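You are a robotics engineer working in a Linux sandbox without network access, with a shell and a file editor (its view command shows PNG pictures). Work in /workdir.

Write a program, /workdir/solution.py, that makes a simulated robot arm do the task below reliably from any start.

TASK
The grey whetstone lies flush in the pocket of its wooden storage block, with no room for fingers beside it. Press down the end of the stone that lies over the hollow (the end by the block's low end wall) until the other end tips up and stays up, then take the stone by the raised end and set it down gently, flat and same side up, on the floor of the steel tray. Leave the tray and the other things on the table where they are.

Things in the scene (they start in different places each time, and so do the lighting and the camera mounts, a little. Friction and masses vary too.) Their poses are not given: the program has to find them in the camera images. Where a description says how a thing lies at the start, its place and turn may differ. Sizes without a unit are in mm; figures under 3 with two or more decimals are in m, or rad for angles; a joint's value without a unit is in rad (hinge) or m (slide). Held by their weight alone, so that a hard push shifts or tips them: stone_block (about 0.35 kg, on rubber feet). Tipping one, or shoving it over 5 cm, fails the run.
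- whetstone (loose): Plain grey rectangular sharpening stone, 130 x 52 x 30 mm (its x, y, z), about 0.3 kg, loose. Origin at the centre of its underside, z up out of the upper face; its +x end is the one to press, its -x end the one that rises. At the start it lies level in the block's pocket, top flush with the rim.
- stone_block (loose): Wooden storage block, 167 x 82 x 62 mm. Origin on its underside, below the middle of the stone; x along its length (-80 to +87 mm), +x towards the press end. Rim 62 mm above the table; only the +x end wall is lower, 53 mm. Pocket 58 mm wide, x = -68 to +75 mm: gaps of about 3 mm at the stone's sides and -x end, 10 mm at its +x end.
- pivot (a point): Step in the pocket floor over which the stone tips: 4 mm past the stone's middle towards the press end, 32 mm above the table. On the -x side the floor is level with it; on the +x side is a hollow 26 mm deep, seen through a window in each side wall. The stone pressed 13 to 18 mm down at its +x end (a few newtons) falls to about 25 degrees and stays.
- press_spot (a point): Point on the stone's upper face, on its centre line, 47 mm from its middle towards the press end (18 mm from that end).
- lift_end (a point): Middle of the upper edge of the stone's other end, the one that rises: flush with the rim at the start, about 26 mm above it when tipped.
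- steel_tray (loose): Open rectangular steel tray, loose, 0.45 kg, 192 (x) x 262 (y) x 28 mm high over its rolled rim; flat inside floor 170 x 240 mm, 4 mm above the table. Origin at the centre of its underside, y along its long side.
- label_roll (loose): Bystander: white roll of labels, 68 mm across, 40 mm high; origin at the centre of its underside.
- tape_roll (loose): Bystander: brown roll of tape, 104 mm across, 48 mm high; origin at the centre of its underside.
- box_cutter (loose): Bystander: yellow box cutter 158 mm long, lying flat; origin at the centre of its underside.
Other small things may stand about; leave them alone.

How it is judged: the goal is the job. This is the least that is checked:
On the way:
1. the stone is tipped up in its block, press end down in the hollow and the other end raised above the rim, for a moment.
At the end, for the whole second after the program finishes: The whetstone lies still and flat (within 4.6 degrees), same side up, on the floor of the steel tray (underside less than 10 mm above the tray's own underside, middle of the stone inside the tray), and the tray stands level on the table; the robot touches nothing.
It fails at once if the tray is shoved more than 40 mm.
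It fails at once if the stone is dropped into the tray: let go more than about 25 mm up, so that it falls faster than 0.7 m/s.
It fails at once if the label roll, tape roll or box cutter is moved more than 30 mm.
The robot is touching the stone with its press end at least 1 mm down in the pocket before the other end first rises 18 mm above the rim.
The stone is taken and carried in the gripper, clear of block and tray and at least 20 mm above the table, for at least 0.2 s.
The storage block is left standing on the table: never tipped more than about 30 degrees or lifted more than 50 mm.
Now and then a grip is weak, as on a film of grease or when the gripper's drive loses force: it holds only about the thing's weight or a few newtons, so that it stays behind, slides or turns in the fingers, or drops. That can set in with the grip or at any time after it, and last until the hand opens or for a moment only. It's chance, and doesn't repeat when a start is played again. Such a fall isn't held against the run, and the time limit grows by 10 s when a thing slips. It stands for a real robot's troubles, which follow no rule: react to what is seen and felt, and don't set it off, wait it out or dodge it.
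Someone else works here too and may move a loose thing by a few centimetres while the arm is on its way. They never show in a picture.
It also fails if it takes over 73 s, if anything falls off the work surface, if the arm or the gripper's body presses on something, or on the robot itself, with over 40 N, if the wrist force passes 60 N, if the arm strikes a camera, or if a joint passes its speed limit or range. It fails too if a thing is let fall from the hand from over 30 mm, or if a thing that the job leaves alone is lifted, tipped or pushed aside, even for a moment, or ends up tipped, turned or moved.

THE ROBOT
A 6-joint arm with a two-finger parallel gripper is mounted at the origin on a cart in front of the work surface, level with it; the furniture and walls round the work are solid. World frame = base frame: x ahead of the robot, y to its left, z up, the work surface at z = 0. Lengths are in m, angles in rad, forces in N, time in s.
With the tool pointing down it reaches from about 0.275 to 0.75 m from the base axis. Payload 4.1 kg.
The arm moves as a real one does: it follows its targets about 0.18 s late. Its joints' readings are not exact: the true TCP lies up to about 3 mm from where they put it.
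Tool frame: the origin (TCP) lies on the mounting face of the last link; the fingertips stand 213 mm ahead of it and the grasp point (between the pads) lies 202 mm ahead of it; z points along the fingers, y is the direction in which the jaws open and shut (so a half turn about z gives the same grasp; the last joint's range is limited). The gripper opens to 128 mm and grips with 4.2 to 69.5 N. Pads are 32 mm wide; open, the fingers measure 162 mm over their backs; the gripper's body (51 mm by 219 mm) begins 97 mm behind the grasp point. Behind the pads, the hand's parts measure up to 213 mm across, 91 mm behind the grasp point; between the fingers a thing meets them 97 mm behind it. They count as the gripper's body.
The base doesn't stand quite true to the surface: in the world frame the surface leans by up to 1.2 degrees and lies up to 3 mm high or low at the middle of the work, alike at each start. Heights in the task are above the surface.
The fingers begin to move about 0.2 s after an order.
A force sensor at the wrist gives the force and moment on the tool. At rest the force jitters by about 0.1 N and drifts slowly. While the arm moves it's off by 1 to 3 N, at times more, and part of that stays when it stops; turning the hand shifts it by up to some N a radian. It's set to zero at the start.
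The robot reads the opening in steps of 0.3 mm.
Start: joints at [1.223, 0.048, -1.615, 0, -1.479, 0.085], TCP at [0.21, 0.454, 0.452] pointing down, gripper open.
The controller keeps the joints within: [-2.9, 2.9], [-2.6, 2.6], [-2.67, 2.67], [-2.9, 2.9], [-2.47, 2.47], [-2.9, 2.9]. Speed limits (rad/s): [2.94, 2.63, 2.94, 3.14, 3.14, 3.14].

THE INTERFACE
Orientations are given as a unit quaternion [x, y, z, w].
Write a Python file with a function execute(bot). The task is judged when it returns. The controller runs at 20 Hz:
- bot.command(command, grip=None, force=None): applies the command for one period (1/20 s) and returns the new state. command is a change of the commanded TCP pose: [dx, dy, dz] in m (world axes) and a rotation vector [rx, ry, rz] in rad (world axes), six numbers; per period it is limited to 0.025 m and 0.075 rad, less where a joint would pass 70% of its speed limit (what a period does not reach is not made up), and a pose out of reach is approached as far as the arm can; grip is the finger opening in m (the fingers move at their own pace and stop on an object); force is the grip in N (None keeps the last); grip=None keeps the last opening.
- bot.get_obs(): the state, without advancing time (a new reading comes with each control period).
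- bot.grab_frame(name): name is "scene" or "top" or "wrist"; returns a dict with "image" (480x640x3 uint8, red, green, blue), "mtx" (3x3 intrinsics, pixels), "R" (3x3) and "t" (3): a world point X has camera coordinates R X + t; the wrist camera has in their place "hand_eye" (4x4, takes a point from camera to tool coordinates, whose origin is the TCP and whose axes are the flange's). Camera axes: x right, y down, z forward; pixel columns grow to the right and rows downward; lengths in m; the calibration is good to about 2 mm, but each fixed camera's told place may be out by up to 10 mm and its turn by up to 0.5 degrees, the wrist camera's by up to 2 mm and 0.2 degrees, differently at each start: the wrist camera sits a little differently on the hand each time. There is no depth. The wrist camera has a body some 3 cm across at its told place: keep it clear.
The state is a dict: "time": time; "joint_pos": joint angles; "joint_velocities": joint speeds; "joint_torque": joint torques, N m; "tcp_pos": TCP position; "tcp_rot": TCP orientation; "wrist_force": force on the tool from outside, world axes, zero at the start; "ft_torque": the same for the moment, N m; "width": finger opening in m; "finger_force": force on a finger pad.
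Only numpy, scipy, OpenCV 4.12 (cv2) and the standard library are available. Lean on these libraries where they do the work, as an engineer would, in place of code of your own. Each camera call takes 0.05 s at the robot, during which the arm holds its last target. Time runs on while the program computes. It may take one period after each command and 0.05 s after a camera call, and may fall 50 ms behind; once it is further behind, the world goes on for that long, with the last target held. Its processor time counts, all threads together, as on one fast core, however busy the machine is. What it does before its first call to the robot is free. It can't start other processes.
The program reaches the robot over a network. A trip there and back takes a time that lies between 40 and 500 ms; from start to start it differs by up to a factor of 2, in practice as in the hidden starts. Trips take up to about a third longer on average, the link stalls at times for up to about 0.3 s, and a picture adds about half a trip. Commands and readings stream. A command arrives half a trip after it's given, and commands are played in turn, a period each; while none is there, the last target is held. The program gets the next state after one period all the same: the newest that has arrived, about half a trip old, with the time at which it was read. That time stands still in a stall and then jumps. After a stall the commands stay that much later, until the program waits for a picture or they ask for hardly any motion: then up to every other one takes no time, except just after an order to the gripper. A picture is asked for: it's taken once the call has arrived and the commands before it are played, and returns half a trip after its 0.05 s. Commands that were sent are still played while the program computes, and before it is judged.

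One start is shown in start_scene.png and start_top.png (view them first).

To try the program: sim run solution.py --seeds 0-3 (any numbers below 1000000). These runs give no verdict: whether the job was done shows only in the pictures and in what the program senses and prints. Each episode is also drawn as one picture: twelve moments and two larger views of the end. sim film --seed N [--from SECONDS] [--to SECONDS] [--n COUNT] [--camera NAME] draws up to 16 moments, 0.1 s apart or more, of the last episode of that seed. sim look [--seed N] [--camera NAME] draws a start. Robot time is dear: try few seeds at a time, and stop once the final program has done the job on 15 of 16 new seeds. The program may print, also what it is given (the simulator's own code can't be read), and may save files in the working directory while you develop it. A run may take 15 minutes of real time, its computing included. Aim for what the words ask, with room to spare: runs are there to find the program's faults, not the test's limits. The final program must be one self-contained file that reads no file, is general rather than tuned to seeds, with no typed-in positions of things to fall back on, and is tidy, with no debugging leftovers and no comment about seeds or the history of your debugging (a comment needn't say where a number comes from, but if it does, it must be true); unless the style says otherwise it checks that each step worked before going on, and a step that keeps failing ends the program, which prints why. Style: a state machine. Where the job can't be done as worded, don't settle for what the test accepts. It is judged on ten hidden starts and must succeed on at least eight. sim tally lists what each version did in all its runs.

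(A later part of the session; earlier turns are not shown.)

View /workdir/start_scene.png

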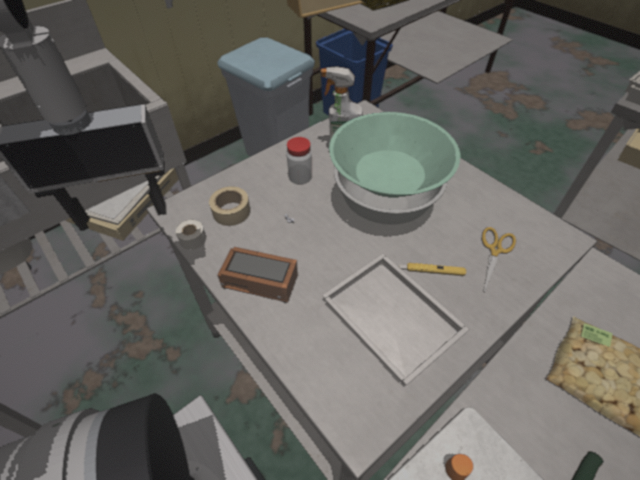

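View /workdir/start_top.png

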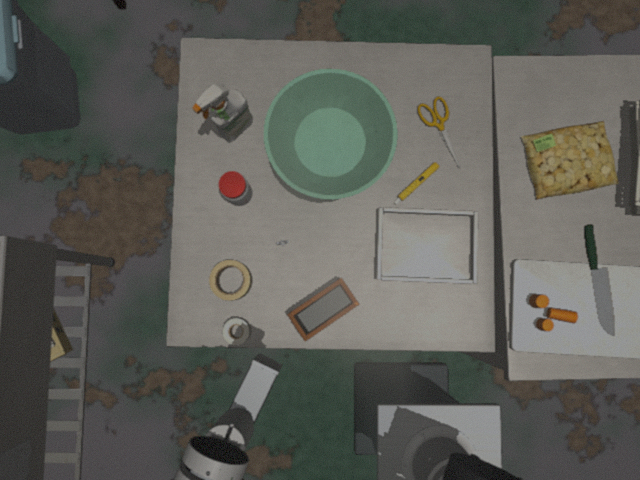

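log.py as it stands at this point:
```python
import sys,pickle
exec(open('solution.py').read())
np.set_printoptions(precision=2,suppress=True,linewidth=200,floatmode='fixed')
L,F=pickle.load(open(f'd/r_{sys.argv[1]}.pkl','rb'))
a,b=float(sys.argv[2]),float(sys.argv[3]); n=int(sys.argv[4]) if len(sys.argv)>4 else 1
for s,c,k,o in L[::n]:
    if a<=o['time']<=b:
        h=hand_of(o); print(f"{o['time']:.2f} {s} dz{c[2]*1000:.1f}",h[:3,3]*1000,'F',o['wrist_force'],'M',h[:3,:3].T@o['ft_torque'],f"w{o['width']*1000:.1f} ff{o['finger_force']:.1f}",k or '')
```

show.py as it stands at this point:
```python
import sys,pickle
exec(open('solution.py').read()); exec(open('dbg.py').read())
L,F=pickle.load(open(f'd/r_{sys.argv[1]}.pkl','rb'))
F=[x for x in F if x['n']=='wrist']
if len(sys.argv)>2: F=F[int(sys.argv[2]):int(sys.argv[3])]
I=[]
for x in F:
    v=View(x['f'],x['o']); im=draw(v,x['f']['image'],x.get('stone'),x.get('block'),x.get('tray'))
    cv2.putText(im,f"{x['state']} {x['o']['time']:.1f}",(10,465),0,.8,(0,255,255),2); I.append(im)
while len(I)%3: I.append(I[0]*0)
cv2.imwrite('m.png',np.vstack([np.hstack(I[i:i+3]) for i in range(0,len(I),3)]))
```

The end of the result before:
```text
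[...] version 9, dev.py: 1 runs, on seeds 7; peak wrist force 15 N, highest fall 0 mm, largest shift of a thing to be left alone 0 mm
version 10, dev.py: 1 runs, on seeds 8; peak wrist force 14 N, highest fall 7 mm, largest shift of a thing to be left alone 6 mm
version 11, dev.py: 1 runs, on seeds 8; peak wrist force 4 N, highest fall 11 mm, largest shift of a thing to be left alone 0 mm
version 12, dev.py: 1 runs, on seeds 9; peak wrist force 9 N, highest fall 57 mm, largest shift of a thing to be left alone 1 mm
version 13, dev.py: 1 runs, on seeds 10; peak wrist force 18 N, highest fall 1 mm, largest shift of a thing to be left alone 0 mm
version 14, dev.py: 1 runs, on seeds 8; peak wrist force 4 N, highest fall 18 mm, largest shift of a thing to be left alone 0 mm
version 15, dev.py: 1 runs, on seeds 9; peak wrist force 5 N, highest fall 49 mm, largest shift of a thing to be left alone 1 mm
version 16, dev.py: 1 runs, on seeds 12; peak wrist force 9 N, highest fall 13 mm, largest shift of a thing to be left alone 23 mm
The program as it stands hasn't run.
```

```bash
cd /workdir && sed -n 335,420p part2.py; cat inj.py; python3 log.py 29406_wc 18 40 4 | cut -c1-170
```

```bash
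cd /workdir && python3 show.py 29406_wc 4 13
```

View /workdir/m.png

```text

    def run(self):
        state = self.survey
        while state:
            name = state.__name__
            self.visits[name] += 1
            if self.visits[name] > self.TRIES[name]:
                raise Failure(f"the step '{name}' keeps failing")
            if name in ("inspect", "search") and self.arm.state["time"] > self.LAST_LOOK and self.lies_in_tray():
                raise Failure("the stone is down in the tray, but there is no time left to check it")
            self.say(name)
            try:
                state = state()
            except Bump:
                self.say("the hand met something; backing off")
                self.arm.step(raised(self.arm.target, 0.005))
                self.arm.settle()
                state = self.inspect if self.held is None else self.put_back

    def say(self, text):
        print(f"{self.arm.state['time']:5.1f} s  {text}")

    # States.

    def survey(self):
        """Find block, tray and bulky things with the fixed cameras."""
        top = self.arm.look("top")
        block = spot_block(top, WORK_CENTRE, 0.55)
        if block is None:
            self.say("no block in sight")
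            return self.survey
        self.block = gap_end_forward(top, block)
        self.stone = self.block @ LEVEL_IN_BLOCK
        self.bulk = self.bulk or Bulk(top)
        if not self.find_tray(top, self.arm.look("scene")):
            self.say("no tray in sight")
            return self.survey
        return self.inspect

    def inspect(self):
        """Look at the stone from close above and choose what to do with it."""
        view = self.look_down_on(self.stone, 0.135)
        block_seen = self.update_block(view)
        if self.tint is None and not (block_seen and self.find_press_end(view)):
            return self.inspect if block_seen else self.survey
        stone, merit = self.best_stone(view, block_seen)
        if merit < self.GOOD_FIT:
            return self.search
        expected, self.stone = self.stone, stone
        if gap(expected, stone) > 0.025:
            return self.inspect
        in_block = inv(self.block) @ stone
        tipped_enough = 0.33 if self.visits["press"] < 2 else 0.25
        if gap(in_block, LEVEL_IN_BLOCK) < 0.012 and tilt_of(in_block) < tipped_enough:
            return self.press
        if gap(in_block, TIPPED_IN_BLOCK) > 0.012:
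            self.update_tray(view)
        if self.lies_in_tray():
            self.say("done: the stone lies flat in the tray")
            return None
        return self.grasp

    def search(self):
        """Look for a stone that isn't where it was expected, from higher up."""
        around = pose(self.stone[:3, 3] * (1, 1, 0), yaw_of(self.stone))
        for offset in ((0, 0, 0), (-0.1, 0, 0), (0.1, 0, 0), (0, 0.1, 0), (0, -0.1, 0)):
            centre = around @ pose(offset)
            view = self.look_down_on(centre, TALL)
            self.update_block(view)
            stone, merit = search_stone(view, stone_likeness(view, self.tint), centre, self.block)
            if merit > 0.6:
                self.stone = stone
                return self.inspect
        raise Failure("the stone can't be found lying on its broad side")

    def press(self):
        """Press the stone's end over the hollow down with the shut fingers.

        The hand leans so that only the tips' outer edge bears, well out from the pivot, and it
        follows the stone's face as that swings towards the low wall. A straight push would jam
        on friction and shove the stone back from the pivot.
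        """
        arm = self.arm

        def fingers_at(depth):
            swing = 0.62 * min(depth, 0.01) + 0.3 * max(depth - 0.01, 0)
def inject(r,job):
    state,delay,dur,kind=INJ
    S=dict(t0=None,on=False,over=False,last=(0.0,60))
    def hook(k):
        t=r.L[-1][3]['time'] if r.L else 0
        if S['over']: return k
        if S['t0'] is None and r.state==state: S['t0']=t
        if S['t0'] is not None and not S['on'] and t>=S['t0']+delay:
            S['on']=t; print(f'{t:5.1f} INJECT',INJ)
            return dict(grip=0.0,force=4.2) if kind=='weak' else dict(grip=0.06,force=30)
        if S['on']:
            if k.get('grip',0)>0.01: S['over']=True; return k
            if t>S['on']+dur: S['over']=True; return dict(grip=0.0,force=60)
            return {}
        return k
    r.hook=hook
18.02 grasp dz-0.1 [509.64 294.69  72.78] F [-0.15  0.97 -0.11] M [-0.01 -0.26  0.00] w70.1 ff0.0 
18.24 grasp dz0.0 [509.77 294.48  70.92] F [ 0.34  0.79 -0.25] M [-0.01 -0.27  0.03] w70.1 ff0.0 
18.40 grasp dz0.0 [509.82 294.43  70.37] F [ 0.42  0.96 -0.43] M [-0.01 -0.26  0.00] w70.1 ff0.0 
18.62 grasp dz0.0 [510.10 294.55  69.99] F [ 0.45  0.77 -0.26] M [-0.02 -0.26  0.01] w70.1 ff0.0 
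18.84 grasp dz0.0 [510.06 294.48  69.74] F [ 0.08  0.94 -0.45] M [-0.01 -0.26  0.02] w70.1 ff0.0 
19.03 grasp dz0.0 [510.06 294.49  69.74] F [ 0.16  0.90 -0.21] M [-0.01 -0.27  0.02] w70.1 ff0.0 
19.24 grasp dz0.0 [510.14 294.53  69.76] F [-0.70  1.97  0.36] M [ 0.24 -0.45  0.05] w51.7 ff60.0 
19.43 grasp dz0.0 [510.14 294.54  69.76] F [-0.86  1.77  0.11] M [ 0.22 -0.45  0.05] w51.7 ff60.0 
19.65 lift dz2.4 [510.14 294.54  69.76] F [-0.96  1.66  0.20] M [ 0.21 -0.46  0.05] w51.7 ff60.0 
19.82 lift dz3.9 [510.15 294.54  69.77] F [-0.84  1.90 -0.04] M [ 0.22 -0.44  0.05] w51.7 ff60.0 
20.05 lift dz1.5 [509.91 293.17  71.80] F [-0.16  1.20 -4.03] M [-0.01 -0.14  0.00] w51.7 ff60.0 
20.26 lift dz0.0 [513.78 294.04  87.13] F [ 0.05  0.69 -2.87] M [ 0.00 -0.28  0.02] w51.7 ff60.0 
20.43 lift dz0.0 [516.80 294.78  98.57] F [-0.48  1.20 -2.37] M [-0.00 -0.26  0.01] w51.7 ff60.0 
20.52 lift dz0.0 [516.75 294.47  99.91] F [-0.33  0.60 -2.98] M [ 0.01 -0.27 -0.00] w51.7 ff60.0 
21.19 level dz0.1 [515.86 293.78  99.38] F [-0.24  0.90 -2.94] M [-0.00 -0.29  0.01] w51.7 ff60.0 
21.45 level dz0.3 [516.01 293.90  99.55] F [-0.26  0.99 -3.28] M [ 0.01 -0.30 -0.00] w51.7 ff60.0 
21.65 level dz0.4 [515.46 293.78  99.58] F [-0.62  0.81 -3.47] M [-0.02 -0.29  0.01] w51.7 ff60.0 
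21.82 level dz0.3 [515.76 293.94  99.84] F [-0.17  1.14 -3.22] M [-0.00 -0.25 -0.00] w51.7 ff60.0 
22.06 level dz0.0 [516.30 293.82  99.49] F [-0.00  0.54 -3.20] M [ 0.01 -0.14  0.00] w51.7 ff60.0 
22.25 level dz-0.2 [516.33 293.69  99.28] F [-0.54  0.91 -2.65] M [-0.01 -0.04  0.00] w51.7 ff60.0 
22.39 level dz-0.3 [516.67 293.75  99.29] F [ 0.24  0.93 -3.33] M [0.01 0.08 0.02] w51.7 ff60.0 
22.65 level dz-0.3 [517.10 293.76  98.80] F [ 0.25  0.45 -3.23] M [ 0.01  0.24 -0.00] w51.7 ff60.0 
22.79 level dz-0.1 [517.29 293.78  98.52] F [ 0.02  0.06 -3.04] M [0.02 0.33 0.01] w51.7 ff60.0 
23.05 level dz0.0 [516.85 293.74  98.24] F [-0.67  0.87 -3.02] M [0.00 0.44 0.01] w51.7 ff60.0 
23.27 level dz0.0 [516.30 293.92  98.88] F [ 0.28  0.94 -2.70] M [0.00 0.46 0.01] w51.7 ff60.0 
23.86 carry dz0.0 [516.02 293.92  99.17] F [-0.35  0.71 -3.18] M [0.01 0.47 0.01] w51.7 ff60.0 
24.06 carry dz-0.0 [516.00 293.89  99.02] F [-0.02  0.57 -3.08] M [0.01 0.49 0.01] w51.7 ff60.0 
24.27 carry dz0.0 [516.14 293.28  98.93] F [-0.11  1.08 -3.01] M [0.02 0.48 0.02] w51.7 ff60.0 
24.46 carry dz-0.0 [515.03 289.29  98.60] F [ 0.58  0.53 -2.91] M [0.01 0.46 0.00] w51.7 ff60.0 
24.65 carry dz0.0 [514.82 282.02  99.11] F [ 0.05  0.45 -3.23] M [0.03 0.48 0.02] w51.7 ff60.0 
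24.87 carry dz0.0 [514.00 270.77  99.12] F [-0.15  0.58 -2.60] M [0.02 0.48 0.01] w51.7 ff60.0 
25.07 carry dz0.0 [512.70 256.27  99.03] F [ 0.52  1.58 -3.51] M [0.02 0.49 0.02] w51.7 ff60.0 
25.27 carry dz-0.0 [511.39 240.52  99.14] F [ 0.67  2.04 -2.68] M [-0.00  0.48  0.01] w51.7 ff60.0 {'grip': 0.0, 'force': 4.2}
25.48 carry dz0.0 [509.60 221.14  99.14] F [-0.36  1.83 -2.88] M [-0.01  0.27  0.02] w52.0 ff4.2 
25.68 carry dz0.0 [508.16 201.10  99.28] F [ 0.41  1.25 -0.11] M [0.17 0.30 0.04] w52.0 ff4.2 
25.87 carry dz0.0 [506.72 190.70  99.83] F [-0.57 -2.62 -1.90] M [-0.40  0.19 -0.01] w52.0 ff4.2 
26.06 carry dz0.0 [511.50 218.27  99.90] F [1.32 2.35 0.28] M [ 0.07  0.33 -0.02] w52.0 ff4.2 
26.27 carry dz0.0 [508.80 221.44  97.40] F [ 0.08  0.88 -1.76] M [0.19 0.25 0.03] w52.0 ff4.2 
26.44 carry dz0.0 [509.08 220.89  99.26] F [ 0.37  0.73 -1.92] M [ 0.02  0.31 -0.01] w52.0 ff4.2 
27.12 put_back dz0.0 [509.79 221.05  99.30] F [ 0.76  0.49 -0.80] M [-0.06  0.34  0.00] w52.0 ff4.2 
27.29 put_back dz-1.5 [509.78 221.05  99.26] F [ 0.51  0.82 -0.25] M [-0.04  0.37 -0.02] w52.0 ff4.2 
27.52 put_back dz-0.0 [509.81 221.06  99.23] F [ 0.33  0.44 -0.53] M [-0.02  0.29  0.01] w52.0 ff4.2 
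27.69 put_back dz-0.9 [513.90 221.65  97.39] F [-0.53  0.89 -0.90] M [-0.02  0.13  0.00] w52.0 ff4.2 
27.89 put_back dz0.0 [519.77 222.29  91.88] F [ 0.38  0.75 -0.15] M [0.08 0.37 0.00] w52.0 ff4.2 
28.12 put_back dz0.0 [521.65 222.33  91.96] F [-0.58  0.33 -1.80] M [-0.00  0.23 -0.00] w52.0 ff4.2 
28.32 release dz0.0 [522.90 222.50  91.49] F [ 0.13  0.54 -0.40] M [0.11 0.34 0.00] w52.0 ff4.2 {'grip': np.float64(0.06999999999999999), 'force': 30}
28.51 release dz0.0 [522.90 222.49  91.46] F [ 0.20  0.83 -0.26] M [0.11 0.34 0.03] w52.0 ff4.2 
28.68 release dz0.0 [522.90 222.46  91.46] F [-0.24  0.78 -0.34] M [0.08 0.20 0.03] w51.7 ff30.0 
28.92 release dz0.0 [522.91 222.38  91.38] F [-0.22  0.45  0.08] M [-0.00  0.22  0.01] w68.9 ff0.0 
29.09 release dz0.8 [522.88 222.37  91.31] F [-0.33  0.64  0.02] M [ 0.01  0.22 -0.01] w70.1 ff0.0 
29.32 release dz5.4 [522.88 222.37  91.31] F [-0.27  0.56  0.30] M [0.01 0.23 0.01] w70.1 ff0.0 
29.52 release dz3.7 [522.19 221.88  92.55] F [-0.71  0.23 -0.84] M [-0.00  0.22  0.02] w70.1 ff0.0 
29.71 inspect dz0.7 [524.82 222.25 105.63] F [-0.23  1.08  0.04] M [0.01 0.22 0.02] w70.1 ff0.0 
29.93 inspect dz1.6 [530.46 223.59 127.12] F [-0.31  0.64  0.78] M [-0.00  0.22  0.02] w70.1 ff0.0 
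30.12 inspect dz0.7 [527.72 223.21 129.53] F [1.50 1.13 0.25] M [-0.01  0.33  0.02] w74.5 ff0.0 
30.30 inspect dz0.0 [503.58 223.57 130.56] F [-1.77  0.32  0.67] M [-0.00  0.19  0.00] w110.4 ff0.0 
30.52 inspect dz0.0 [471.16 225.40 140.01] F [-1.89  1.21 -0.54] M [ 0.01 -0.08  0.02] w127.9 ff0.0 
30.69 inspect dz0.0 [465.65 227.08 142.51] F [ 0.14  0.84 -0.12] M [ 0.01 -0.03 -0.00] w127.9 ff0.0 
30.89 inspect dz0.0 [466.81 227.27 137.18] F [ 0.02  0.51 -0.57] M [0.01 0.03 0.01] w127.9 ff0.0 
31.12 inspect dz0.0 [466.18 227.07 138.27] F [-0.23  0.62  0.13] M [ 0.01  0.01 -0.01] w127.9 ff0.0 
32.03 inspect dz-0.6 [465.99 227.52 139.39] F [-0.03  0.42 -0.04] M [-0.00  0.00  0.01] w127.9 ff0.0 {'grip': 0.128, 'force': 30}
32.27 inspect dz0.0 [465.99 227.52 139.39] F [-0.02  0.51 -0.10] M [-0.01  0.00  0.02] w127.9 ff0.0 
32.48 inspect dz0.0 [466.45 227.80 138.42] F [-0.37  0.71 -0.13] M [ 0.00 -0.00  0.02] w127.9 ff0.0 
32.69 inspect dz0.0 [465.81 227.42 135.20] F [-0.19  0.65  0.00] M [ 0.00  0.00 -0.01] w127.9 ff0.0 
32.85 inspect dz0.0 [466.00 227.33 135.00] F [-0.03  0.18 -0.35] M [-0.01  0.00 -0.00] w127.9 ff0.0
```

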